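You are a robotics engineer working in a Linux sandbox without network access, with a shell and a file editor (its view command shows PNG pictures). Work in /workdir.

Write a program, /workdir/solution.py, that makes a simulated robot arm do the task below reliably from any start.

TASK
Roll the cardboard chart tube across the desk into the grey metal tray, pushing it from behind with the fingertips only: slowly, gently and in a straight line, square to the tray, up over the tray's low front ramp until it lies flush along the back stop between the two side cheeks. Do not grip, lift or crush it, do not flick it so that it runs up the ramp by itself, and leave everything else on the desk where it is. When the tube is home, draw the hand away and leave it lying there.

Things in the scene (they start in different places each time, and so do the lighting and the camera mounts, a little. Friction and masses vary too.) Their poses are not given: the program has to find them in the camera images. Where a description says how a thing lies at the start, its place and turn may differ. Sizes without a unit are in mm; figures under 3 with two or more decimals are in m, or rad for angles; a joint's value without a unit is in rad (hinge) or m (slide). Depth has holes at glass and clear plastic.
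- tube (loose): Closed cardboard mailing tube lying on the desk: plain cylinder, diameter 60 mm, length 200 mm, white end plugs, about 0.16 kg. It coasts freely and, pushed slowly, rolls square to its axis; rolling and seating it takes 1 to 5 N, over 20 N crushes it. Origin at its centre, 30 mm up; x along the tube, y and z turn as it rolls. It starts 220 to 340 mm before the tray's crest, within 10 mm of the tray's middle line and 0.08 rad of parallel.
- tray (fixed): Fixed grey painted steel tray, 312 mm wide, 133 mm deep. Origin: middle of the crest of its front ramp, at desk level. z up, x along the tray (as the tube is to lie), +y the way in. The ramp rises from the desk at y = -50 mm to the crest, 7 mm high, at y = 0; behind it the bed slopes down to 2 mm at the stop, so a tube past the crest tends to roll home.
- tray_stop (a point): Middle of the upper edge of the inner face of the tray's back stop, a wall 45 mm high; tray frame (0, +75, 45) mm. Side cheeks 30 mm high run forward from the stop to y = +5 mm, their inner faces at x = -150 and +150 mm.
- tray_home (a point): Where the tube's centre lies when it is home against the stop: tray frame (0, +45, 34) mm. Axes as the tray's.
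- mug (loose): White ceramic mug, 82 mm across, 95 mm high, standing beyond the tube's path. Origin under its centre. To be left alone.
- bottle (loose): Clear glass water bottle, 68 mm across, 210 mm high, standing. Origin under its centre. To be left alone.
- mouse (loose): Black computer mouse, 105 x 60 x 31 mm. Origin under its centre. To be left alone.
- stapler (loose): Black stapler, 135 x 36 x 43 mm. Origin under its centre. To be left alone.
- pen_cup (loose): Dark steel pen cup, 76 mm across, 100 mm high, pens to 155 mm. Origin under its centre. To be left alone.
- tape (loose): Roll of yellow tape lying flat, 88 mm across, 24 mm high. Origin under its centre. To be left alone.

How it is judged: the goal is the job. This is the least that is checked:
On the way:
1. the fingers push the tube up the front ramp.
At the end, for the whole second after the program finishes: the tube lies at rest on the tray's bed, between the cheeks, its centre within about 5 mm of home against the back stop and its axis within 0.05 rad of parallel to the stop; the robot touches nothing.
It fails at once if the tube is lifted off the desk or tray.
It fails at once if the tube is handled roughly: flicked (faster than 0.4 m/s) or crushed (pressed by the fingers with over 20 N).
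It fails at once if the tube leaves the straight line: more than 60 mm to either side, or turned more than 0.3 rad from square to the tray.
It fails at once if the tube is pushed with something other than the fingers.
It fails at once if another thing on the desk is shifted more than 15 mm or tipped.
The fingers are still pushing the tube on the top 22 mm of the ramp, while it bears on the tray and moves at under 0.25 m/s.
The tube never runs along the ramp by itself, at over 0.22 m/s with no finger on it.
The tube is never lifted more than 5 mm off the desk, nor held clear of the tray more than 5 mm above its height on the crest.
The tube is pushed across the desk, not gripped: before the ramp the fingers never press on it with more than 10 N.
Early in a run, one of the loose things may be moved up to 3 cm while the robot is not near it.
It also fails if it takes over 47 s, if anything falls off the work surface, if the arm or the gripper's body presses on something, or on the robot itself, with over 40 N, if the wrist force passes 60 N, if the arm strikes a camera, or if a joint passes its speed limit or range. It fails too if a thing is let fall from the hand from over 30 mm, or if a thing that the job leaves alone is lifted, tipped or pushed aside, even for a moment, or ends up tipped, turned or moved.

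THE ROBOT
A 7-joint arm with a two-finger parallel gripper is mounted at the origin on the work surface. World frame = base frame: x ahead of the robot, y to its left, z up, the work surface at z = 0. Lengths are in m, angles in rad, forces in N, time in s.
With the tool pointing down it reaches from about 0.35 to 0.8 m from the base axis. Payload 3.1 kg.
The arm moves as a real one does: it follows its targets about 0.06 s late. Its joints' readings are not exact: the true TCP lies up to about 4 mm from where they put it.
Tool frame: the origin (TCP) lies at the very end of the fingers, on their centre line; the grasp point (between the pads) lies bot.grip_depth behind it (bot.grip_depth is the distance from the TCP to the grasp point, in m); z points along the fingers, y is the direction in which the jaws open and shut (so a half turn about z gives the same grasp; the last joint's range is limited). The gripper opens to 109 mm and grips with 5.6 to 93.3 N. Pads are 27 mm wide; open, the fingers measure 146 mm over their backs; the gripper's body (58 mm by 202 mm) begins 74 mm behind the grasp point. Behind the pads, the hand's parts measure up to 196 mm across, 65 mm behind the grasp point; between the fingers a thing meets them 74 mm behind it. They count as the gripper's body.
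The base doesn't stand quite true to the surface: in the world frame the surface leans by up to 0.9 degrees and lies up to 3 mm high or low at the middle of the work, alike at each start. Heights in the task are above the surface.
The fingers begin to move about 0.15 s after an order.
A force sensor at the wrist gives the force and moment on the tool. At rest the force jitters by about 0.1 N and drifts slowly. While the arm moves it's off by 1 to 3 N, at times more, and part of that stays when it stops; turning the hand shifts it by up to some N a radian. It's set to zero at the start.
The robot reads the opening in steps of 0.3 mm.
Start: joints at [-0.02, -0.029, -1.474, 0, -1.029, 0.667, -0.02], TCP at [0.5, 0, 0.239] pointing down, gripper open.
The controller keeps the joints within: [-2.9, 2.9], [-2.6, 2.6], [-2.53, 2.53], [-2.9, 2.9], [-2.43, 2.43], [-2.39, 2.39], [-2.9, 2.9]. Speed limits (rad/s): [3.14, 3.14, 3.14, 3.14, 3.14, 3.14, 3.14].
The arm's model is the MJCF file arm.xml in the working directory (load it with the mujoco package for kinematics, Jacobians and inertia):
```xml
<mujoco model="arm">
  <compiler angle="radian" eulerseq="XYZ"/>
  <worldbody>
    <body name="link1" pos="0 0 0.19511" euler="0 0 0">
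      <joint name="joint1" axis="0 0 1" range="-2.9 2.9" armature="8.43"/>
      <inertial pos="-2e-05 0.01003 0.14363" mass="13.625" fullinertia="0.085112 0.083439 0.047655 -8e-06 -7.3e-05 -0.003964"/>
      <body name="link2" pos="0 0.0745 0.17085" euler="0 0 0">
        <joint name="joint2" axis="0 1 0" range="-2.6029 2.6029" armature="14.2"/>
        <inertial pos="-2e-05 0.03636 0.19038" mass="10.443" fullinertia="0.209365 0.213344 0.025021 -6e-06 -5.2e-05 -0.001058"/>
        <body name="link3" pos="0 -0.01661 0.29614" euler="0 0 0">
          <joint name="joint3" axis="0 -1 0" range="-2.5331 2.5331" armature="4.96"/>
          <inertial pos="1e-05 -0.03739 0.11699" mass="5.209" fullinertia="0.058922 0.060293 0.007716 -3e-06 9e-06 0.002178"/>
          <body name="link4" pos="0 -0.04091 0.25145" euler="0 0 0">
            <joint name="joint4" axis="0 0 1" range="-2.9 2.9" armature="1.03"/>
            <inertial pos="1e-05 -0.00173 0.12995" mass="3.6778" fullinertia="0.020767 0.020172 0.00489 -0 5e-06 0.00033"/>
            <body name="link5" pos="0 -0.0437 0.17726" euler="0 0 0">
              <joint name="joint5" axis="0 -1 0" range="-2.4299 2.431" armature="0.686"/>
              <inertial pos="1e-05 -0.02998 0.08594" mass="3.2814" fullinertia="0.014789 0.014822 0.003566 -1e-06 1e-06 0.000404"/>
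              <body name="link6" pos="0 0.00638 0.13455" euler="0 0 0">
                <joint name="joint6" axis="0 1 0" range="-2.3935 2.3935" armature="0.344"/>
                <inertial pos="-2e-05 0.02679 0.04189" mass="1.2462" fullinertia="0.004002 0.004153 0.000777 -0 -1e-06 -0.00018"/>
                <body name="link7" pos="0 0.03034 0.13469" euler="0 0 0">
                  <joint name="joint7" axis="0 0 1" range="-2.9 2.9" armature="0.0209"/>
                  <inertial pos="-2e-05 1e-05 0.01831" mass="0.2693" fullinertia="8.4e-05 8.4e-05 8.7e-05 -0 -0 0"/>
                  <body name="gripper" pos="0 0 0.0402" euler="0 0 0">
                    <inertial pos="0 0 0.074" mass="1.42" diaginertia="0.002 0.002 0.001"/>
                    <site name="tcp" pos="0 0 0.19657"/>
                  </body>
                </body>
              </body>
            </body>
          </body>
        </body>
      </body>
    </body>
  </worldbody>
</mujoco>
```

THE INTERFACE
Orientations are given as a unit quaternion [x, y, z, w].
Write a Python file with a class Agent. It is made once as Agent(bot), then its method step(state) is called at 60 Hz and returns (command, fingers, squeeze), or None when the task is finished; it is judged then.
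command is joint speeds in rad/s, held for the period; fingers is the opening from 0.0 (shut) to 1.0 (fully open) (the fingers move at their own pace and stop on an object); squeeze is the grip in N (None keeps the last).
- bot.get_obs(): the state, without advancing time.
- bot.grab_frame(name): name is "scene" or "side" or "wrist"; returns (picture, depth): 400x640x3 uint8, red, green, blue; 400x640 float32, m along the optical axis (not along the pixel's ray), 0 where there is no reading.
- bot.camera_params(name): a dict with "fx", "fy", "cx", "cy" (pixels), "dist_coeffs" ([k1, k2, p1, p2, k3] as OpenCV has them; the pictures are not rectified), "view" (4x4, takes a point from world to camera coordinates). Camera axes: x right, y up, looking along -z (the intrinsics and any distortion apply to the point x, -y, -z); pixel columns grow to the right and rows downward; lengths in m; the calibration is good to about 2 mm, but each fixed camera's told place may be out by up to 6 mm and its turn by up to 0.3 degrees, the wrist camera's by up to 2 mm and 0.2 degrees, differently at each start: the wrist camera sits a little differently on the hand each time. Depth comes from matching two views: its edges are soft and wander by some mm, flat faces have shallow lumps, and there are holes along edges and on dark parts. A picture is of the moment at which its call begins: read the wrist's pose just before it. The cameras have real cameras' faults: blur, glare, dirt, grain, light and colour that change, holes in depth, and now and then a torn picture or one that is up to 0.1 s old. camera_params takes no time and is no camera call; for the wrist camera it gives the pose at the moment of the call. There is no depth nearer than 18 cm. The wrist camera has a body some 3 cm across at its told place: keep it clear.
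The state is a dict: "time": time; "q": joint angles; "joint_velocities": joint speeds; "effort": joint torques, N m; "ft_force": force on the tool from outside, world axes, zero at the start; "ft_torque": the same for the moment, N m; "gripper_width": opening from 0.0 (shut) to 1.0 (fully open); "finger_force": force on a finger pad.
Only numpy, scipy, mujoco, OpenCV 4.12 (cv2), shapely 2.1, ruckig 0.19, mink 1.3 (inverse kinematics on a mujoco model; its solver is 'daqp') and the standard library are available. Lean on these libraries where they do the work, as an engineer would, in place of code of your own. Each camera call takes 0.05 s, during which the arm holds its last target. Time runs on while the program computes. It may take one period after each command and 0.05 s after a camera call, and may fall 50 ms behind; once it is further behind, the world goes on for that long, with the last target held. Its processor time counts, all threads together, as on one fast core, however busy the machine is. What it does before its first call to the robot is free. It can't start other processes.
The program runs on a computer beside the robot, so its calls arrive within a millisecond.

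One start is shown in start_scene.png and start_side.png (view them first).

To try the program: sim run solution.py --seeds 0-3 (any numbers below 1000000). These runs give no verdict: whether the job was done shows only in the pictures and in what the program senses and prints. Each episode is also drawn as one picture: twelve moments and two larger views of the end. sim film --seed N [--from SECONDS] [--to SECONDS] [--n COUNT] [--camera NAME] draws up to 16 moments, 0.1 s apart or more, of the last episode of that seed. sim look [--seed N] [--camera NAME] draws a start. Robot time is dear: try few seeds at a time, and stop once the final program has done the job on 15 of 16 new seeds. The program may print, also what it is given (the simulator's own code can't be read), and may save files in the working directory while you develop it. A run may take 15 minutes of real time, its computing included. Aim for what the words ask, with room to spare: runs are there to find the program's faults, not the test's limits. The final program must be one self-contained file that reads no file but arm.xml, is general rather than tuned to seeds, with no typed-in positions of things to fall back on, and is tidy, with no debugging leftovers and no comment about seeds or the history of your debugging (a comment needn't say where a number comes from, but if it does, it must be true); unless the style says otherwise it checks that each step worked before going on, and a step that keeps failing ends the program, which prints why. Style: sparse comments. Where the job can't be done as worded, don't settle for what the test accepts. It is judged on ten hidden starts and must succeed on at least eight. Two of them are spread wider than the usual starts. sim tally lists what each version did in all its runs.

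View /workdir/start_scene.png

View /workdir/start_side.png

```bash
cd /workdir; ls -la; sim --help; nproc; python -V
```

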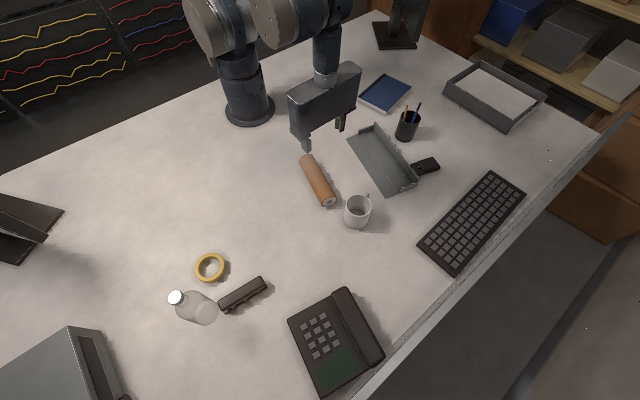

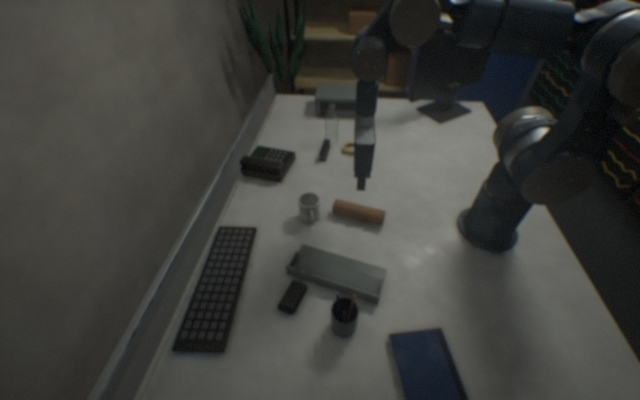

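```text
total 644
drwxr-xr-x  3 agent agent   4096 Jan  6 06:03 .
drwxr-xr-x 23 root  root    4096 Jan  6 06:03 ..
-rw-r--r--  1 agent agent   2431 Jan  1  1970 arm.xml
drwxr-xr-x  2 agent agent   4096 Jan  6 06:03 pics
-rw-r--r--  1 agent agent 352253 Jan  1  1970 start_scene.png
-rw-r--r--  1 agent agent 288603 Jan  1  1970 start_side.png
usage: sim [-h] {run,look,film,tally} ...

positional arguments:
  {run,look,film,tally}

options:
  -h, --help            show this help message and exit
4
Python 3.13.15
```

```bash
cd /workdir; for c in run look film tally; do sim $c --help; done; ls pics; for s in 1 2 3 4 5 6; do sim look --seed $s; done; sim look --seed 1 --camera wrist; python -c "import matplotlib; print('mpl')"
```

```text
usage: sim run [-h] [--seeds SEEDS] [--film] program

positional arguments:
  program

options:
  -h, --help     show this help message and exit
  --seeds SEEDS
  --film
usage: sim look [-h] [--seed SEED] [--camera CAMERA]

options:
  -h, --help       show this help message and exit
  --seed SEED
  --camera CAMERA
usage: sim film [-h] [--seed SEED] [--from START] [--to STOP] [--n N]
                [--camera CAMERA]

options:
  -h, --help       show this help message and exit
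  --seed SEED
  --from START
  --to STOP
  --n N
  --camera CAMERA
usage: sim tally [-h] [program]

positional arguments:
  program

options:
  -h, --help  show this help message and exit
picture: /workdir/pics/look_1.png
picture: /workdir/pics/look_2.png
picture: /workdir/pics/look_3.png
picture: /workdir/pics/look_4.png
picture: /workdir/pics/look_5.png
picture: /workdir/pics/look_6.png
picture: /workdir/pics/look_7.png
Traceback (most recent call last):
  File "<string>", line 1, in <module>
    import matplotlib; print('mpl')
    ^^^^^^^^^^^^^^^^^
ModuleNotFoundError: No module named 'matplotlib'
```

```bash
cd /workdir; python -c "
import cv2,numpy as np
im=[cv2.imread(f'pics/look_{i}.png') for i in range(1,8)]
print([i.shape for i in im])
cv2.imwrite('pics/m.png',np.vstack([np.hstack(im[0:2]),np.hstack(im[2:4]),np.hstack(im[4:6])]))"
```

View /workdir/pics/m.png

View /workdir/pics/look_7.png

```text
[(400, 640, 3), (400, 640, 3), (400, 640, 3), (400, 640, 3), (400, 640, 3), (400, 640, 3), (400, 640, 3)]
```

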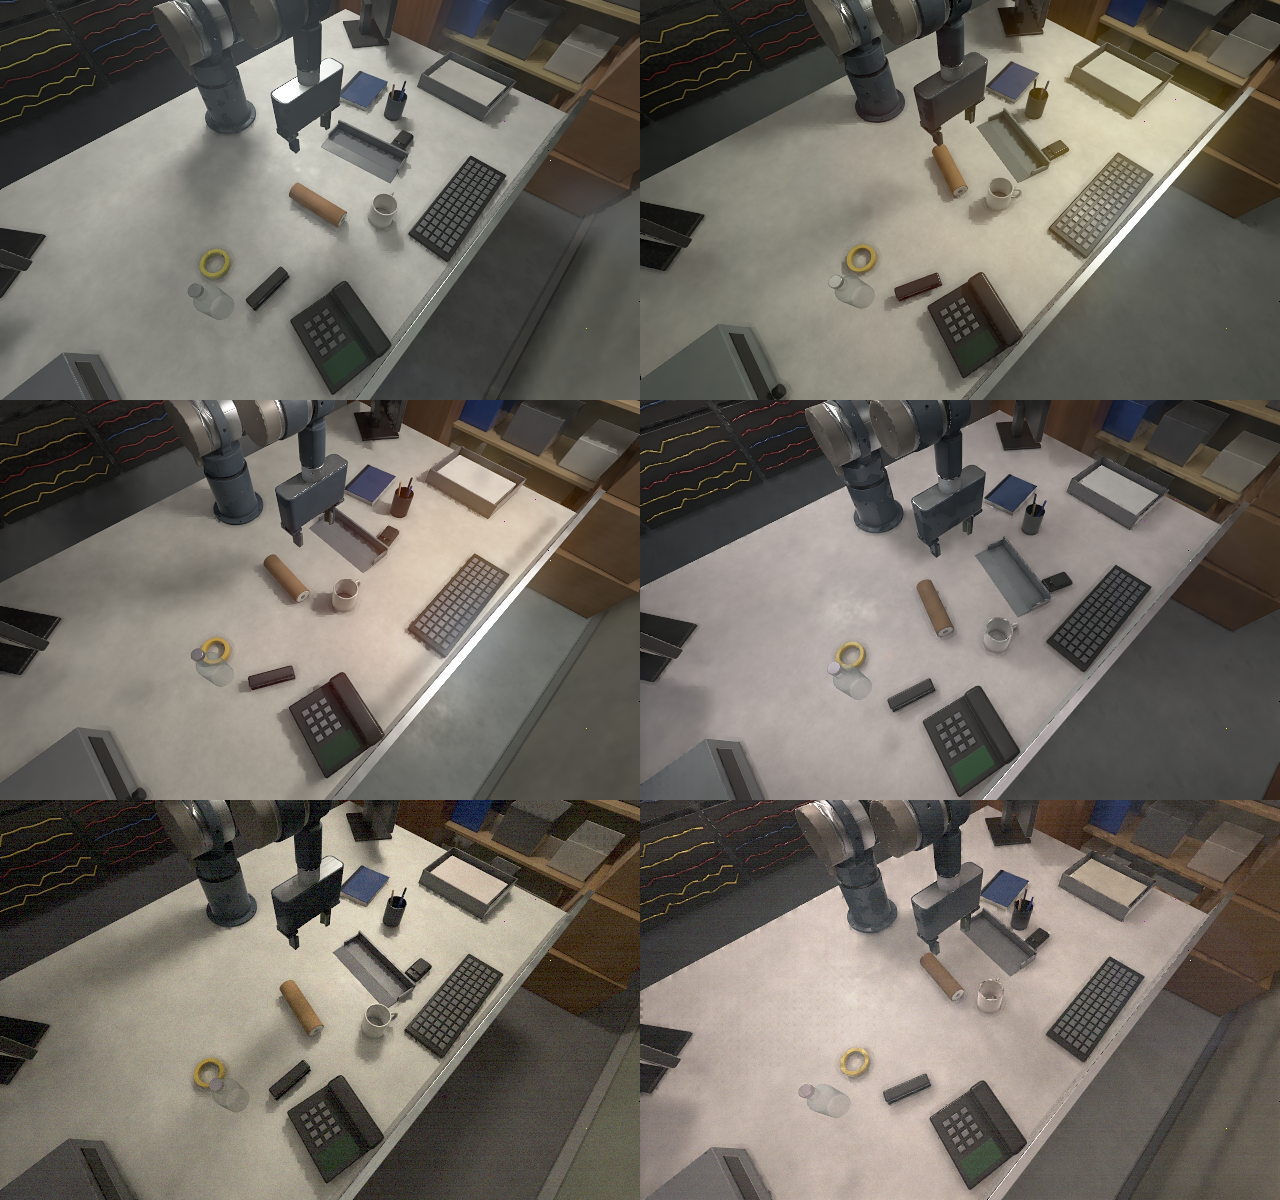

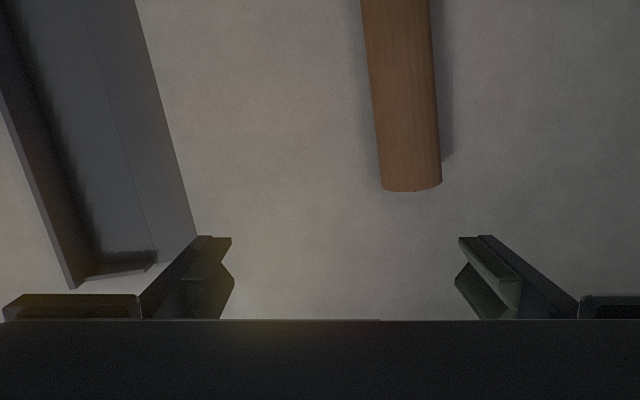

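```bash
cd /workdir; mkdir -p data; cat > probe.py <<'E'
import numpy as np, mujoco, pickle, time, os
from scipy.spatial.transform import Rotation as Ro
class Agent:
    def __init__(s,bot):
        s.bot=bot; s.m=mujoco.MjModel.from_xml_path('arm.xml'); s.d=mujoco.MjData(s.m); s.g=s.run(); s.rec=[]
    def fk(s,q):
        s.d.qpos[:]=q; mujoco.mj_kinematics(s.m,s.d); mujoco.mj_comPos(s.m,s.d)
        J=np.zeros((6,7)); mujoco.mj_jacSite(s.m,s.d,J[:3],J[3:],0)
        return s.d.site_xpos[0].copy(), s.d.site_xmat[0].reshape(3,3).copy(), J
    def step(s,st):
        s.st=st
        return next(s.g,None)
    def snap(s,n):
        st=s.bot.get_obs(); c=s.bot.camera_params(n); im,d=s.bot.grab_frame(n)
        s.rec.append(dict(n=n,c=c,im=im,d=d,q=st['q'],fk=s.fk(st['q'])[:2]))
    def move(s,p1,R1,T):
        p0,R0,_=s.fk(s.q); w=Ro.from_matrix(R1@R0.T).as_rotvec(); N=int(T*60)
        for i in range(1,N+25):
            u=min(1,i/N); u=u**3*(10-15*u+6*u*u)
            p,R,J=s.fk(s.q)
            e=np.r_[p0+(p1-p0)*u-p,Ro.from_matrix(Ro.from_rotvec(w*u).as_matrix()@R0@R.T).as_rotvec()]
            dq=J.T@np.linalg.solve(J@J.T+1e-5*np.eye(6),e); s.q=s.q+dq
            yield dq*60,1.0,None
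        print(s.st['time'],s.q.round(3),(s.st['q']-s.q).round(4),s.st['ft_force'])
    def run(s):
        s.q=np.array(s.st['q']); p,R,_=s.fk(s.q)
        print(s.bot.grip_depth,p,R.round(3),s.st)
        for n in('scene','side','wrist'):
            s.snap(n); c=s.rec[-1]['c']; print(n,{k:v for k,v in c.items() if k!='view'},np.linalg.inv(c['view']).round(3))
        Rz=Ro.from_euler('z',np.pi/2).as_matrix()@R
        yield from s.move(np.array([.53,-.05,.32]),Rz,2.)
        for n in('scene','side','wrist','wrist'): s.snap(n)
        yield from s.move(np.array([.53,.1,.22]),Rz,1.5)
        for n in('wrist','wrist'): s.snap(n)
        pickle.dump(s.rec,open(f'data/p{len(os.listdir("data"))}.pkl','wb'))
E
sim run probe.py --seeds 1-4
```

```text
seed 1: ran (6.05 s)
  peaks (forces smoothed over 0.04 s; joint_speed as a share of its limit): {'wrist_N': 0.98, 'joint_speed': 0.49}
  printed:
    0.0115 [0.49776052 0.0006788  0.23448139] [[-1.    -0.    -0.01 ]
     [-0.     1.     0.002]
     [ 0.01   0.002 -1.   ]] {'time': 0.0, 'q': array([-2.00678312e-02, -2.17116259e-02, -1.47457357e+00,  1.37835777e-03,
           -1.03174940e+00,  6.67294719e-01, -2.00019613e-02]), 'joint_velocities': array([-0.00123885, -0.0001373 ,  0.00158883,  0.00162789,  0.00156308,
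            0.000565  ,  0.00074117]), 'effort': array([ 3.05693005e-01, -4.95153967e+01,  5.30797661e+01, -2.55979542e+00,
            3.82696860e+00, -9.47097235e-02,  4.04068235e-02]), 'ft_force': array([0., 0., 0.]), 'ft_torque': array([ 0.00498917, -0.01141498,  0.00337724]), 'finger_force': 0.0, 'gripper_width': 1.0002559882976778}
    scene {'fx': 276.77777777777777, 'fy': 276.77777777777777, 'cx': 319.5, 'cy': 199.5, 'dist_coeffs': array([0.0016, 0.    , 0.    , 0.    , 0.    ])} [[ 0.711 -0.605  0.36   0.925]
     [ 0.704  0.608 -0.368 -0.391]
     [ 0.004  0.515  0.857  0.837]
     [ 0.     0.     0.     1.   ]]
    side {'fx': 290.24444444444447, 'fy': 290.24444444444447, 'cx': 327.5444444444445, 'cy': 199.1, 'dist_coeffs': array([0., 0., 0., 0., 0.])} [[-0.996  0.044 -0.074  0.517]
     [-0.084 -0.676  0.732  0.782]
     [-0.018  0.736  0.677  0.837]
     [ 0.     0.     0.     1.   ]]
    wrist {'fx': 391.36, 'fy': 390.91, 'cx': 322.73, 'cy': 199.64, 'dist_coeffs': array([-5.458e-02,  6.029e-02,  8.000e-05,  9.400e-04, -1.958e-02])} [[-0.001  0.962  0.274  0.578]
     [-1.    -0.001 -0.003  0.012]
     [-0.002 -0.274  0.962  0.409]
     [ 0.     0.     0.     1.   ]]
    2.55 [-0.103  0.07  -1.218 -0.011 -1.013  0.841 -1.677] [ 0.0001 -0.0068  0.0003 -0.0013  0.0023 -0.0002 -0.0001] [-0.00364317  0.79186964 -0.23315096]
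    4.65 [ 0.177  0.096 -1.393 -0.01  -0.97   0.686 -1.395] [-0.0003 -0.0077  0.0003 -0.0014  0.0025 -0.0001  0.0001] [ 0.05735882  0.33694585 -0.02593907]
seed 2: ran (6.05 s)
  peaks (forces smoothed over 0.04 s; joint_speed as a share of its limit): {'wrist_N': 0.97, 'joint_speed': 0.49}
  printed:
    0.0115 [0.49775791 0.00068422 0.23448246] [[-1.    -0.    -0.01 ]
     [-0.     1.     0.002]
     [ 0.01   0.002 -1.   ]] {'time': 0.0, 'q': array([-2.00613044e-02, -2.17114599e-02, -1.47457045e+00,  1.38273226e-03,
           -1.03175467e+00,  6.67298609e-01, -1.99987297e-02]), 'joint_velocities': array([ 0.00119118,  0.00051908,  0.00079851, -0.00099461,  0.00136   ,
           -0.0002744 ,  0.00023264]), 'effort': array([ 2.98892695e-01, -4.95563455e+01,  5.30130897e+01, -2.61338779e+00,
            3.79945065e+00, -1.08816148e-01, -7.14975227e-03]), 'ft_force': array([0., 0., 0.]), 'ft_torque': array([ 0.0012565 ,  0.00655526, -0.00357024]), 'finger_force': 0.0, 'gripper_width': 1.0002559882976778}
    scene {'fx': 276.77777777777777, 'fy': 276.77777777777777, 'cx': 319.5, 'cy': 199.5, 'dist_coeffs': array([0.0016, 0.    , 0.    , 0.    , 0.    ])} [[ 0.671 -0.648  0.361  0.941]
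     [ 0.742  0.594 -0.312 -0.363]
     [-0.013  0.477  0.879  0.861]
     [ 0.     0.     0.     1.   ]]
    side {'fx': 290.24444444444447, 'fy': 290.24444444444447, 'cx': 327.5444444444445, 'cy': 199.1, 'dist_coeffs': array([0., 0., 0., 0., 0.])} [[-0.992  0.084 -0.092  0.513]
     [-0.125 -0.673  0.729  0.786]
     [-0.     0.735  0.678  0.858]
     [ 0.     0.     0.     1.   ]]
    wrist {'fx': 391.36, 'fy': 390.91, 'cx': 322.73, 'cy': 199.64, 'dist_coeffs': array([-5.458e-02,  6.029e-02,  8.000e-05,  9.400e-04, -1.958e-02])} [[-0.001  0.962  0.274  0.578]
     [-1.    -0.001 -0.003  0.012]
     [-0.002 -0.274  0.962  0.409]
     [ 0.     0.     0.     1.   ]]
    2.55 [-0.103  0.07  -1.218 -0.011 -1.013  0.841 -1.677] [ 0.0001 -0.0068  0.0003 -0.0013  0.0023 -0.0003 -0.0001] [-0.17090214  0.0727554  -0.17727017]
    4.65 [ 0.177  0.096 -1.393 -0.01  -0.97   0.686 -1.395] [-0.0004 -0.0077  0.0003 -0.0014  0.0025 -0.0001  0.0001] [0.23891249 0.02982983 0.06838697]
seed 3: ran (6.05 s)
  peaks (forces smoothed over 0.04 s; joint_speed as a share of its limit): {'wrist_N': 0.97, 'joint_speed': 0.49}
  printed:
    0.0115 [0.49776398 0.00068149 0.23448135] [[-1.    -0.    -0.01 ]
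     [-0.     1.     0.002]
     [ 0.01   0.002 -1.   ]] {'time': 0.0, 'q': array([-2.00660074e-02, -2.17123324e-02, -1.47457530e+00,  1.38218121e-03,
           -1.03174287e+00,  6.67292164e-01, -1.99972007e-02]), 'joint_velocities': array([ 3.32466918e-04,  8.43755249e-04, -5.12018999e-04, -6.11580054e-04,
            5.62979087e-04, -1.68468309e-03,  1.81107541e-05]), 'effort': array([ 3.44185645e-01, -4.95372946e+01,  5.30363813e+01, -2.65412995e+00,
            3.79829081e+00, -8.29221430e-02,  4.97175677e-02]), 'ft_force': array([0., 0., 0.]), 'ft_torque': array([-0.00332051, -0.0046161 , -0.00705883]), 'finger_force': 0.0, 'gripper_width': 1.0002559882976778}
    scene {'fx': 276.77777777777777, 'fy': 276.77777777777777, 'cx': 319.5, 'cy': 199.5, 'dist_coeffs': array([0.0016, 0.    , 0.    , 0.    , 0.    ])} [[ 0.679 -0.64   0.359  0.94 ]
     [ 0.734  0.596 -0.325 -0.379]
     [-0.006  0.484  0.875  0.862]
     [ 0.     0.     0.     1.   ]]
    side {'fx': 290.24444444444447, 'fy': 290.24444444444447, 'cx': 327.5444444444445, 'cy': 199.1, 'dist_coeffs': array([0., 0., 0., 0., 0.])} [[-0.994  0.076 -0.082  0.497]
     [-0.112 -0.645  0.756  0.791]
     [ 0.005  0.76   0.65   0.823]
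     [ 0.     0.     0.     1.   ]]
    wrist {'fx': 391.36, 'fy': 390.91, 'cx': 322.73, 'cy': 199.64, 'dist_coeffs': array([-5.458e-02,  6.029e-02,  8.000e-05,  9.400e-04, -1.958e-02])} [[-0.001  0.962  0.274  0.578]
     [-1.    -0.001 -0.003  0.012]
     [-0.002 -0.274  0.962  0.409]
     [ 0.     0.     0.     1.   ]]
    2.55 [-0.103  0.07  -1.218 -0.011 -1.013  0.841 -1.677] [ 0.0001 -0.0068  0.0003 -0.0013  0.0023 -0.0002 -0.0001] [-0.3635081  -0.12780568 -0.32660499]
    4.65 [ 0.177  0.096 -1.393 -0.01  -0.97   0.686 -1.395] [-0.0004 -0.0077  0.0003 -0.0014  0.0025 -0.0001  0.0001] [-0.39357748 -0.01127235 -0.09021935]
seed 4: ran (6.05 s)
  peaks (forces smoothed over 0.04 s; joint_speed as a share of its limit): {'wrist_N': 0.98, 'joint_speed': 0.49}
  printed:
    0.0115 [0.49776288 0.00068305 0.23448219] [[-1.    -0.    -0.01 ]
     [-0.     1.     0.002]
     [ 0.01   0.002 -1.   ]] {'time': 0.0, 'q': array([-2.00666884e-02, -2.17114217e-02, -1.47457182e+00,  1.38606934e-03,
           -1.03174839e+00,  6.67291834e-01, -2.00077234e-02]), 'joint_velocities': array([-3.09964646e-04, -7.97467287e-04, -9.42617539e-04,  5.92700655e-04,
            1.19392343e-03, -1.01325821e-03,  1.38453739e-05]), 'effort': array([ 3.14902536e-01, -4.95924503e+01,  5.30200785e+01, -2.60520645e+00,
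            3.77799620e+00, -5.00851748e-02, -1.79570374e-02]), 'ft_force': array([0., 0., 0.]), 'ft_torque': array([ 0.01311118, -0.009417  ,  0.01407991]), 'finger_force': 0.0, 'gripper_width': 1.0002559882976778}
    scene {'fx': 276.77777777777777, 'fy': 276.77777777777777, 'cx': 319.5, 'cy': 199.5, 'dist_coeffs': array([0.0016, 0.    , 0.    , 0.    , 0.    ])} [[ 0.666 -0.64   0.384  0.938]
     [ 0.746  0.577 -0.332 -0.354]
     [-0.009  0.507  0.862  0.861]
     [ 0.     0.     0.     1.   ]]
    side {'fx': 290.24444444444447, 'fy': 290.24444444444447, 'cx': 327.5444444444445, 'cy': 199.1, 'dist_coeffs': array([0., 0., 0., 0., 0.])} [[-0.998  0.045 -0.044  0.532]
     [-0.063 -0.683  0.727  0.755]
     [ 0.003  0.729  0.685  0.852]
     [ 0.     0.     0.     1.   ]]
    wrist {'fx': 391.36, 'fy': 390.91, 'cx': 322.73, 'cy': 199.64, 'dist_coeffs': array([-5.458e-02,  6.029e-02,  8.000e-05,  9.400e-04, -1.958e-02])} [[-0.001  0.962  0.274  0.578]
     [-1.    -0.001 -0.003  0.012]
     [-0.002 -0.274  0.962  0.409]
     [ 0.     0.     0.     1.   ]]
    2.55 [-0.103  0.07  -1.218 -0.011 -1.013  0.841 -1.677] [ 0.0001 -0.0068  0.0003 -0.0013  0.0023 -0.0002 -0.0001] [ 0.34751687  0.18264667 -0.03291681]
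    4.65 [ 0.177  0.096 -1.393 -0.01  -0.97   0.686 -1.395] [-0.0003 -0.0077  0.0003 -0.0014  0.0025 -0.0001  0.0001] [ 0.55876986  0.09789257 -0.11347245]
seed 1 drawn, picture: /workdir/pics/film_4_1.png
seed 2 drawn, picture: /workdir/pics/film_4_2.png
seed 3 drawn, picture: /workdir/pics/film_4_3.png
seed 4 drawn, picture: /workdir/pics/film_4_4.png
4 run
```

```bash
cd /workdir; cat > viz.py <<'E'
import pickle,cv2,numpy as np,sys
def cloud(r):
    c=r['c'];K=np.array([[c['fx'],0,c['cx']],[0,c['fy'],c['cy']],[0,0,1]])
    u,v=np.meshgrid(np.arange(640.),np.arange(400.))
    n=cv2.undistortPoints(np.stack([u,v],-1).reshape(-1,1,2),K,np.array(c['dist_coeffs'])).reshape(400,640,2)
    d=r['d'];P=np.stack([n[...,0]*d,-n[...,1]*d,-d],-1);T=np.linalg.inv(c['view'])
    return P@T[:3,:3].T+T[:3,3]
if __name__=='__main__':
  for k in sys.argv[1:]:
    R=pickle.load(open(f'data/p{k}.pkl','rb'));rows=[]
    for i in(3,4,5,7):
        r=R[i];z=cloud(r)[...,2];h=cv2.applyColorMap(np.clip((z+.015)/.09*255,0,255).astype('u1'),cv2.COLORMAP_TURBO);h[r['d']==0]=0
        rows.append(np.hstack([r['im'][...,::-1],h]))
    cv2.imwrite(f'pics/v{k}.png',np.vstack(rows))
E
python viz.py 0 1
```

View /workdir/pics/v0.png

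View /workdir/pics/v1.png

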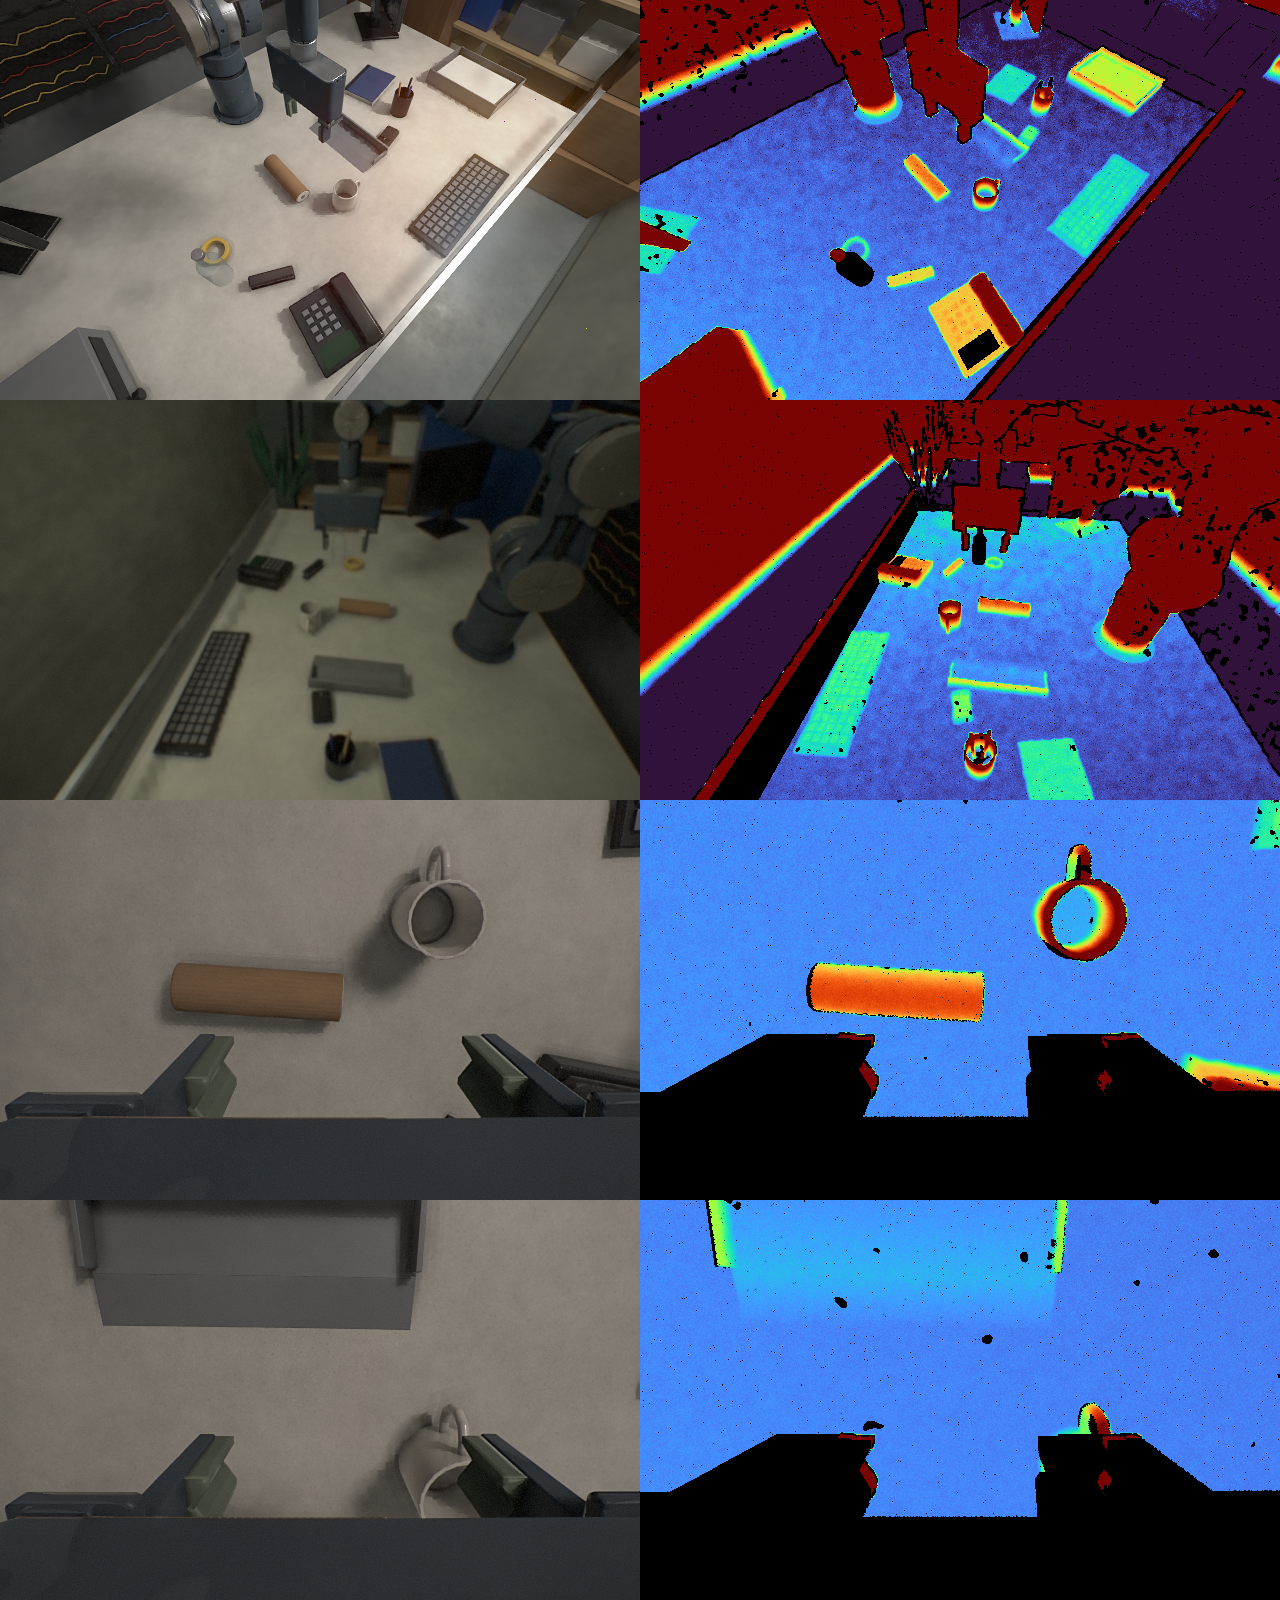

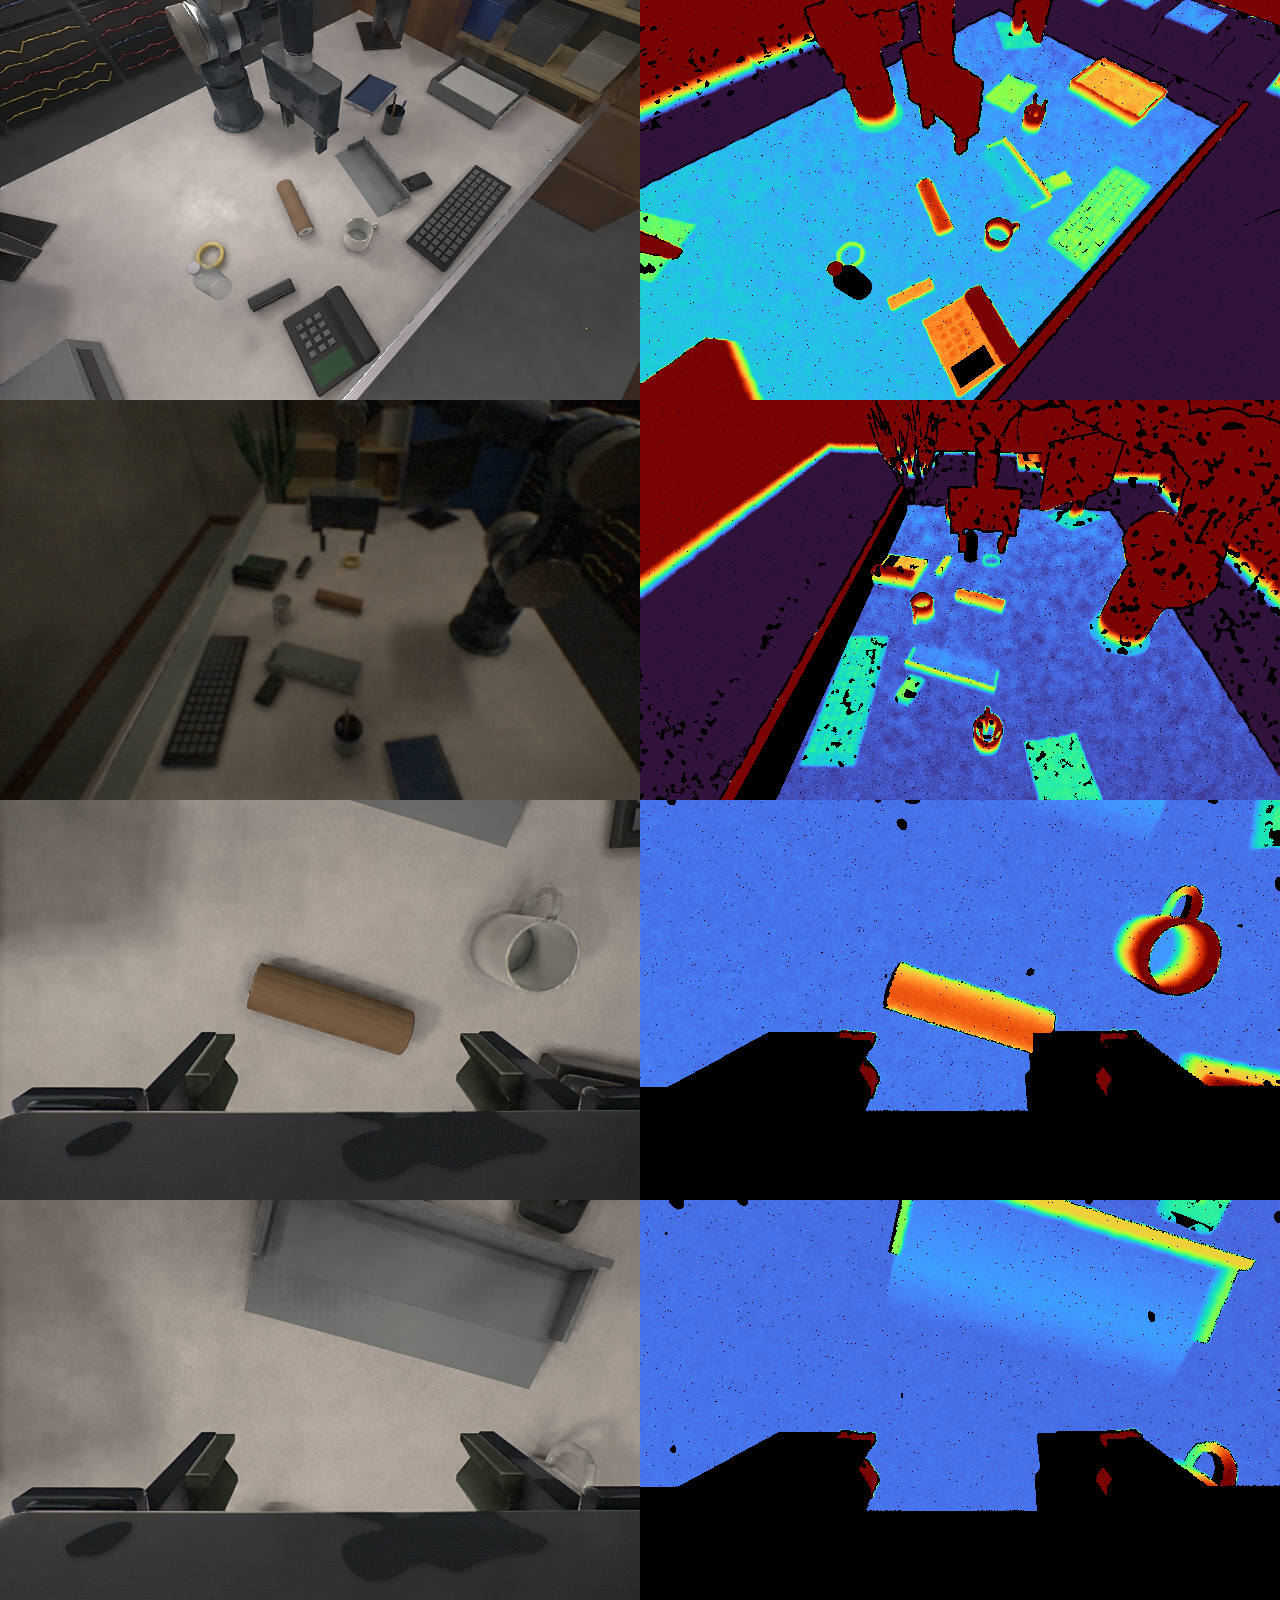

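```bash
cd /workdir; cat > part_a.py <<'E'
"""Roll the chart tube into the tray with the fingertips."""
from collections import deque

import cv2
import mink
import mujoco
import numpy as np
import ruckig
from scipy import ndimage
from scipy.optimize import least_squares
from scipy.spatial.transform import Rotation

DT = 1 / 60

TUBE_R, TUBE_LEN = 0.030, 0.200
RAMP_FOOT, CREST_H, BED_END_H = -0.050, 0.007, 0.002
STOP_Y, STOP_H, TRAY_BACK = 0.075, 0.045, 0.083
CHEEK_IN, CHEEK_OUT, CHEEK_FRONT, CHEEK_H = 0.150, 0.156, 0.005, 0.030
HOME_Y = 0.045


class Failure(Exception):
    pass


# A place on the desk is (x, y, yaw); its own x runs along the tube or tray, its y the way in.
def to_local(place, xy):
    c, s = np.cos(place[2]), np.sin(place[2])
    return (np.asarray(xy)[..., :2] - place[:2]) @ np.array([[c, -s], [s, c]])


def to_world(place, xy):
    c, s = np.cos(place[2]), np.sin(place[2])
    return np.asarray(xy) @ np.array([[c, s], [-s, c]]) + place[:2]


def wrap(angle, period=2 * np.pi):
    return (angle + period / 2) % period - period / 2


def relative(base, place):
    return np.r_[to_local(base, place), wrap(place[2] - base[2], np.pi)]


def absolute(base, place):
    return np.r_[to_world(base, place[:2]), base[2] + place[2]]


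def thin(points, most):
    return points[::len(points) // most + 1]


def pixel_rays(params):
    """Camera-frame ray of unit depth through each pixel."""
    k = np.array([[params["fx"], 0, params["cx"]], [0, params["fy"], params["cy"]], [0, 0, 1]])
    pixels = np.stack(np.meshgrid(np.arange(640.0), np.arange(400.0)), -1).reshape(-1, 1, 2)
    n = cv2.undistortPoints(pixels, k, np.asarray(params["dist_coeffs"], float)).reshape(400, 640, 2)
    return np.dstack([n[..., 0], -n[..., 1], -np.ones((400, 640))]).astype(np.float32)


def desk_cloud(rays, view, depth):
    """Points in the arm's reach as (x, y, height above the desk), and the desk's plane."""
    pose = np.linalg.inv(view).astype(np.float32)
    seen = depth > 0
    p = (rays[seen] * depth[seen, None]) @ pose[:3, :3].T + pose[:3, 3]
    p = p[(p[:, 0] > 0.15) & (np.hypot(p[:, 0], p[:, 1]) < 0.95) & (p[:, 2] > -0.04) & (p[:, 2] < 0.25)]
    low = thin(p[p[:, 2] < 0.03], 4000).astype(float)
    if len(low) < 500:
        raise Failure("the desk is not in view")
    basis = np.c_[low[:, :2], np.ones(len(low))]
    plane = np.array([0, 0, np.median(low[:, 2])])
    for band in (0.012, 0.008, 0.005, 0.003, 0.002, 0.002):
        near = np.abs(basis @ plane - low[:, 2]) < band
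        plane = np.linalg.lstsq(basis[near], low[near, 2], rcond=None)[0]
    # Levelling by a rotation keeps the tops of things over their bases.
    height = p[:, 2] - p[:, :2] @ plane[:2] - plane[2]
    return np.c_[p[:, :2] + np.outer(height, plane[:2]), height], plane


def fit_tube(cloud, guess, reach=0.05):
    """Place of the lying cylinder near the guess, with its measured length and the share of points that fit."""
    place = np.array(guess, float)
    cloud = cloud[(cloud[:, 2] > 0.02) & (cloud[:, 2] < 0.075)]

    def off_skin(v, p):
        return np.hypot(to_local(np.r_[to_world(place, [0, v[0]]), place[2] + v[1]], p)[:, 1],
                        p[:, 2] - TUBE_R) - TUBE_R

    for margin in (reach, 0.008):
        u = np.abs(to_local(place, cloud))
        p = thin(cloud[(u[:, 0] < 0.08) & (u[:, 1] < TUBE_R + margin)], 1200)
        if len(p) < 60:
            return None
        fit = least_squares(off_skin, [0, 0], args=(p,), loss="cauchy", f_scale=0.003, x_scale=[0.01, 0.1])
        place = np.r_[to_world(place, [0, fit.x[0]]), place[2] + fit.x[1]]
    share = np.mean(np.abs(fit.fun) < 0.005)

    u = to_local(place, cloud)
    top = (np.abs(np.hypot(u[:, 1], cloud[:, 2] - TUBE_R) - TUBE_R) < 0.005) & (cloud[:, 2] > 0.048)
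    along = np.sort(u[top & (np.abs(u[:, 0]) < TUBE_LEN), 0])
    along = max(np.split(along, np.flatnonzero(np.diff(along) > 0.012) + 1), key=len)
    if len(along) < 30:
        return None
    first, last = np.percentile(along, [0.5, 99.5])
    place[:2] = to_world(place, [(first + last) / 2, 0])
    return place, last - first, share


def find_tube(cloud):
    """The blob that best matches the tube's size and shape, or None."""
    cell = 0.006
    p = cloud[(cloud[:, 2] > 0.042) & (cloud[:, 2] < 0.068)]
    if len(p) == 0:
        return None
    ij = ((p[:, :2] - p[:, :2].min(0)) / cell).astype(int)
    grid = np.zeros(ij.max(0) + 1, bool)
    grid[tuple(ij.T)] = True
    labels, count = ndimage.label(grid, np.ones((3, 3)))
    owner = labels[tuple(ij.T)]
    best, best_cost = None, 1.0
    for label in np.flatnonzero(np.bincount(owner) > 80):
        centre, size, angle = cv2.minAreaRect((p[owner == label, :2] * 1000).astype(np.float32))
        if not (140 < max(size) < 320 and 25 < min(size) < 120):
            continue
        fit = fit_tube(cloud, [*np.divide(centre, 1000), np.radians(angle + 90 * (size[1] > size[0]))])
        if fit is not None:
            cost = abs(fit[1] - TUBE_LEN) / 0.06 + (1 - fit[2]) / 0.4
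            if cost < best_cost:
                best, best_cost = fit[0], cost
    return best


def tray_height(x, y):
    x = np.abs(x)
    h = np.interp(y, [RAMP_FOOT, 0, STOP_Y], [0, CREST_H, BED_END_H], left=0, right=0) * (x < CHEEK_IN)
    h = np.where((np.abs(x - CHEEK_IN - 0.003) < 0.006) & (y > CHEEK_FRONT) & (y < STOP_Y), CHEEK_H, h)
    return np.where((x < CHEEK_OUT) & (np.abs(y - STOP_Y - 0.004) < 0.007), STOP_H, h)


def find_tray(cloud, tube):
    """Best match of the tray's relief on either side of the tube, or None."""
    cell, half_x, half_y = 0.004, 0.26, 0.56
    xs, ys = np.meshgrid(np.arange(-0.172, 0.173, cell), np.arange(-0.06, 0.097, cell))
    template = cv2.GaussianBlur(tray_height(xs, ys).astype(np.float32), (0, 0), 1.2)
    shape = int(2 * half_y / cell) + 1, int(2 * half_x / cell) + 1
    u = np.abs(to_local(tube, cloud))
    p = cloud[(u[:, 0] < half_x + 0.1) & (u[:, 1] < half_y) & (u[:, 1] > 0.06) & (cloud[:, 2] < 0.06)]
    best, best_score = None, 0.5
    for turn in np.arange(-0.2, 0.21, 0.04):
        frame = tube + [0, 0, turn]
        ji = np.rint((to_local(frame, p) + [half_x, half_y]) / cell).astype(int)
        inside = (ji >= 0).all(1) & (ji < shape[::-1]).all(1)
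        relief = np.zeros(shape, np.float32)
        np.maximum.at(relief, (ji[inside, 1], ji[inside, 0]), p[inside, 2].astype(np.float32))
        relief = cv2.GaussianBlur(relief, (0, 0), 1.2)
        for flip in (0, 1):
            scores = cv2.matchTemplate(np.rot90(relief, 2 * flip).copy(), template, cv2.TM_CCOEFF_NORMED)
            scores[:shape[0] // 2] = 0
            _, score, _, (j, i) = cv2.minMaxLoc(scores)
            if score > best_score:
                origin = [j * cell - half_x - xs[0, 0], i * cell - half_y - ys[0, 0], 0]
                best, best_score = absolute(frame + [0, 0, np.pi * flip], origin), score
    return best


def off_walls(place, p):
    """Signed distances of points from the tray's stop and from its cheeks."""
    u = to_local(place, p)
    q = np.c_[np.abs(u[:, 0]), u[:, 1], p[:, 2]]

    def off_box(low, high):
        d = np.maximum(low - q, q - high)
        return np.linalg.norm(np.maximum(d, 0), axis=1) + np.minimum(d.max(1), 0)

    return (off_box([-1, STOP_Y, -1], [CHEEK_OUT, TRAY_BACK, STOP_H]),
            off_box([CHEEK_IN, CHEEK_FRONT, -1], [CHEEK_OUT, TRAY_BACK, CHEEK_H]))


def fit_tray(cloud, guess):
    """Place of the tray near the guess, or None unless its stop and both cheeks are seen."""
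    place = np.array(guess, float)
    cloud = cloud[(cloud[:, 2] > 0.013) & (cloud[:, 2] < STOP_H + 0.005)]
    for margin, scale in ((0.025, 0.005), (0.007, 0.0015)):
        stop, cheek = off_walls(place, cloud)
        p = np.r_[thin(cloud[stop < margin], 600), thin(cloud[(cheek < margin) & (stop >= margin)], 600)]
        if len(p) < 200:
            return None
        place = least_squares(lambda v: np.minimum(*off_walls(v, p)), place, loss="cauchy",
                              f_scale=scale, x_scale=[0.01, 0.01, 0.1]).x
    stop, cheek = (np.abs(d) < 0.003 for d in off_walls(place, p))
    side = to_local(place, p)[cheek, 0]
    if np.mean(stop | cheek) < 0.7 or min(stop.sum(), np.sum(side > 0), np.sum(side < 0)) < 30:
        return None
    return place
E
cat > t1.py <<'E'
from part_a import *
import pickle,time
np.set_printoptions(precision=4,suppress=True)
for k in range(4):
    R=pickle.load(open(f'data/p{k}.pkl','rb'));print('---',k)
    for i,r in enumerate(R):
        t=time.time();rays=pixel_rays(r['c']);t1=time.time();c,pl=desk_cloud(rays,r['c']['view'],r['d']);t2=time.time()
        tu=find_tube(c);t3=time.time()
        if r['n']!='wrist':
            tr=find_tray(c,tu) if tu is not None else None
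            if tr is not None: T=tr
            print(r['n'],pl,tu,tr,relative(tr,tu) if tr is not None else None,np.diff([t,t1,t2,t3,time.time()]))
        else:
            C=np.linalg.inv(r['c']['view']);p,Rm=r['fk']
            print('wrist',pl,tu,None if tu is None else fit_tube(c,tu)[1:],fit_tray(c,T),Rm.T@(C[:3,3]-p))
E
python t1.py
```

```text
--- 0
scene [ 0.0048 -0.0081 -0.0084] [ 0.4485 -0.0962  3.0891] [0.4601 0.1917 6.2706] [-0.008 -0.288 -0.04 ] [0.0704 0.0511 0.1138 0.1078]
side [ 0.0033 -0.0115 -0.0025] [ 0.4451 -0.0985  3.0962] [0.4586 0.1935 6.2778] [-0.012 -0.292 -0.04 ] [0.0441 0.0316 0.0336 0.0966]
wrist [ 0.0007  0.0005 -0.0002] None None None [-0.0788  0.0114 -0.1758]
scene [ 0.0045 -0.0077 -0.0082] [ 0.448  -0.0966  3.0887] [0.4598 0.1912 6.2703] [-0.008 -0.288 -0.04 ] [0.0381 0.0362 0.1048 0.1306]
side [ 0.004  -0.0118 -0.0029] [ 0.4447 -0.0986  3.0951] [0.4586 0.1933 6.2767] [-0.012 -0.292 -0.04 ] [0.0362 0.028  0.0126 0.0868]
wrist [-0.0012 -0.0022  0.0011] [ 0.4437 -0.0943  3.0712] (np.float64(0.19778709225445124), np.float64(1.0)) None [-0.0788  0.0114 -0.1758]
wrist [-0.0014 -0.0021  0.0012] [ 0.4433 -0.0939  3.0682] (np.float64(0.19715368415828355), np.float64(0.9990774907749077)) None [-0.0788  0.0114 -0.1758]
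wrist [-0.0028 -0.0003  0.0013] None None None [-0.0788  0.0114 -0.1758]
wrist [-0.0028 -0.0001  0.0013] None None None [-0.0788  0.0114 -0.1758]
--- 1
scene [ 0.0004 -0.005   0.0047] [ 0.5341 -0.1195  2.8401] [0.6057 0.1636 6.0217] [ 0.004 -0.292 -0.04 ] [0.0444 0.0334 0.1114 0.1093]
side [ 0.0005 -0.0039 -0.005 ] [ 0.5332 -0.1191  2.8442] [0.6086 0.1671 6.0258] [-0.    -0.296 -0.04 ] [0.0361 0.0306 0.0627 0.0864]
wrist [ 0.0012 -0.0002 -0.0031] [ 0.534  -0.1194  2.8193] (np.float64(0.1944494483360102), np.float64(0.9991204925241864)) None [-0.0788  0.0114 -0.1758]
scene [ 0.0006 -0.0049  0.0047] [ 0.5331 -0.1193  2.8289] [0.604  0.164  6.0105] [ 0.008 -0.292 -0.04 ] [0.0338 0.0341 0.1457 0.15  ]
side [ 0.0008 -0.0037 -0.0052] [ 0.5333 -0.1189  2.841 ] [0.6096 0.1671 6.0225] [-0.    -0.296 -0.04 ] [0.0414 0.0274 0.0334 0.112 ]
wrist [-0.0004 -0.0019 -0.0022] [ 0.5296 -0.117   2.8206] (np.float64(0.1957813395427631), np.float64(1.0)) None [-0.0788  0.0114 -0.1758]
wrist [-0.0003 -0.0019 -0.0023] [ 0.5293 -0.1169  2.8209] (np.float64(0.19467967101341382), np.float64(1.0)) None [-0.0788  0.0114 -0.1758]
wrist [-0.001  -0.0008 -0.0023] None None [0.6074 0.1664 6.0172] [-0.0788  0.0114 -0.1758]
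wrist [-0.0007 -0.0011 -0.0024] None None [0.6074 0.1664 6.0162] [-0.0788  0.0114 -0.1758]
--- 2
scene [ 0.0029 -0.0009 -0.0044] [ 0.4816 -0.0123  2.8038] [0.542  0.2323 6.0253] [ 0.004 -0.252 -0.08 ] [0.0385 0.0359 0.0698 0.1001]
side [ 0.0078 -0.0045 -0.0056] [ 0.486 -0.008  2.819] [0.5504 0.2356 6.0405] [-0.004 -0.252 -0.08 ] [0.0311 0.0282 0.0293 0.1125]
wrist [ 0.0025 -0.0014 -0.0013] [ 0.477  -0.0161  2.8078] (np.float64(0.19680417909710246), np.float64(1.0)) None [-0.0788  0.0114 -0.1758]
scene [ 0.0028 -0.0006 -0.0042] [ 0.4801 -0.0122  2.8092] [0.5392 0.2328 6.0308] [ 0.004 -0.252 -0.08 ] [0.0314 0.0381 0.0692 0.0942]
side [ 0.008  -0.0046 -0.0058] [ 0.4859 -0.007   2.823 ] [0.5493 0.237  6.0446] [-0.004 -0.252 -0.08 ] [0.0299 0.0312 0.0303 0.0933]
wrist [ 0.0019 -0.001  -0.0008] [ 0.4778 -0.0151  2.8001] (np.float64(0.19724979723093308), np.float64(1.0)) None [-0.0788  0.0114 -0.1758]
wrist [ 0.002  -0.0009 -0.0009] [ 0.4776 -0.0148  2.8039] (np.float64(0.1964402793756864), np.float64(1.0)) None [-0.0788  0.0114 -0.1758]
wrist [ 0.001  -0.0005 -0.0012] [ 0.4972 -0.0231  2.802 ] (np.float64(0.1512465354903252), np.float64(0.9953488372093023)) None [-0.0788  0.0114 -0.1758]
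wrist [ 0.0009 -0.0011 -0.0011] [ 0.497  -0.0231  2.8028] (np.float64(0.1514696818663612), np.float64(0.9943872778297475)) None [-0.0788  0.0114 -0.1758]
--- 3
scene [ 0.0036 -0.0033 -0.0071] [ 0.5907 -0.0602  0.1464] [0.5452 0.2243 0.1864] [-0.008 -0.288 -0.04 ] [0.0365 0.0381 0.0913 0.1052]
side [ 0.0006 -0.0072 -0.0059] [ 0.5873 -0.0653  0.1519] [0.5434 0.2236 0.1919] [-0.012 -0.292 -0.04 ] [0.0317 0.0288 0.0125 0.1082]
wrist [ 0.001   0.0007 -0.0001] [ 0.5701 -0.0629  0.1506] (np.float64(0.16301657473361894), np.float64(1.0)) None [-0.0788  0.0114 -0.1758]
scene [ 0.0038 -0.0029 -0.0071] [ 0.5911 -0.0605  0.164 ] [0.5481 0.2243 0.164 ] [-0.004 -0.288  0.   ] [0.036  0.0457 0.1591 0.1458]
side [ 0.0005 -0.0072 -0.0058] [ 0.5876 -0.0651  0.1635] [0.5401 0.223  0.1635] [ 0.    -0.292  0.   ] [0.0361 0.0389 0.0198 0.1209]
wrist [-0.0005 -0.002   0.001 ] [ 0.5842 -0.0618  0.1512] (np.float64(0.19732655749309747), np.float64(0.9990950226244344)) None [-0.0788  0.0114 -0.1758]
wrist [-0.0005 -0.0022  0.0009] [ 0.5841 -0.0618  0.1516] (np.float64(0.19713638856652943), np.float64(1.0)) None [-0.0789  0.0114 -0.1758]
wrist [-0.0016 -0.0018  0.0008] None None None [-0.0788  0.0114 -0.1758]
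wrist [-0.0017 -0.002   0.0009] None None None [-0.0788  0.0114 -0.1758]
```

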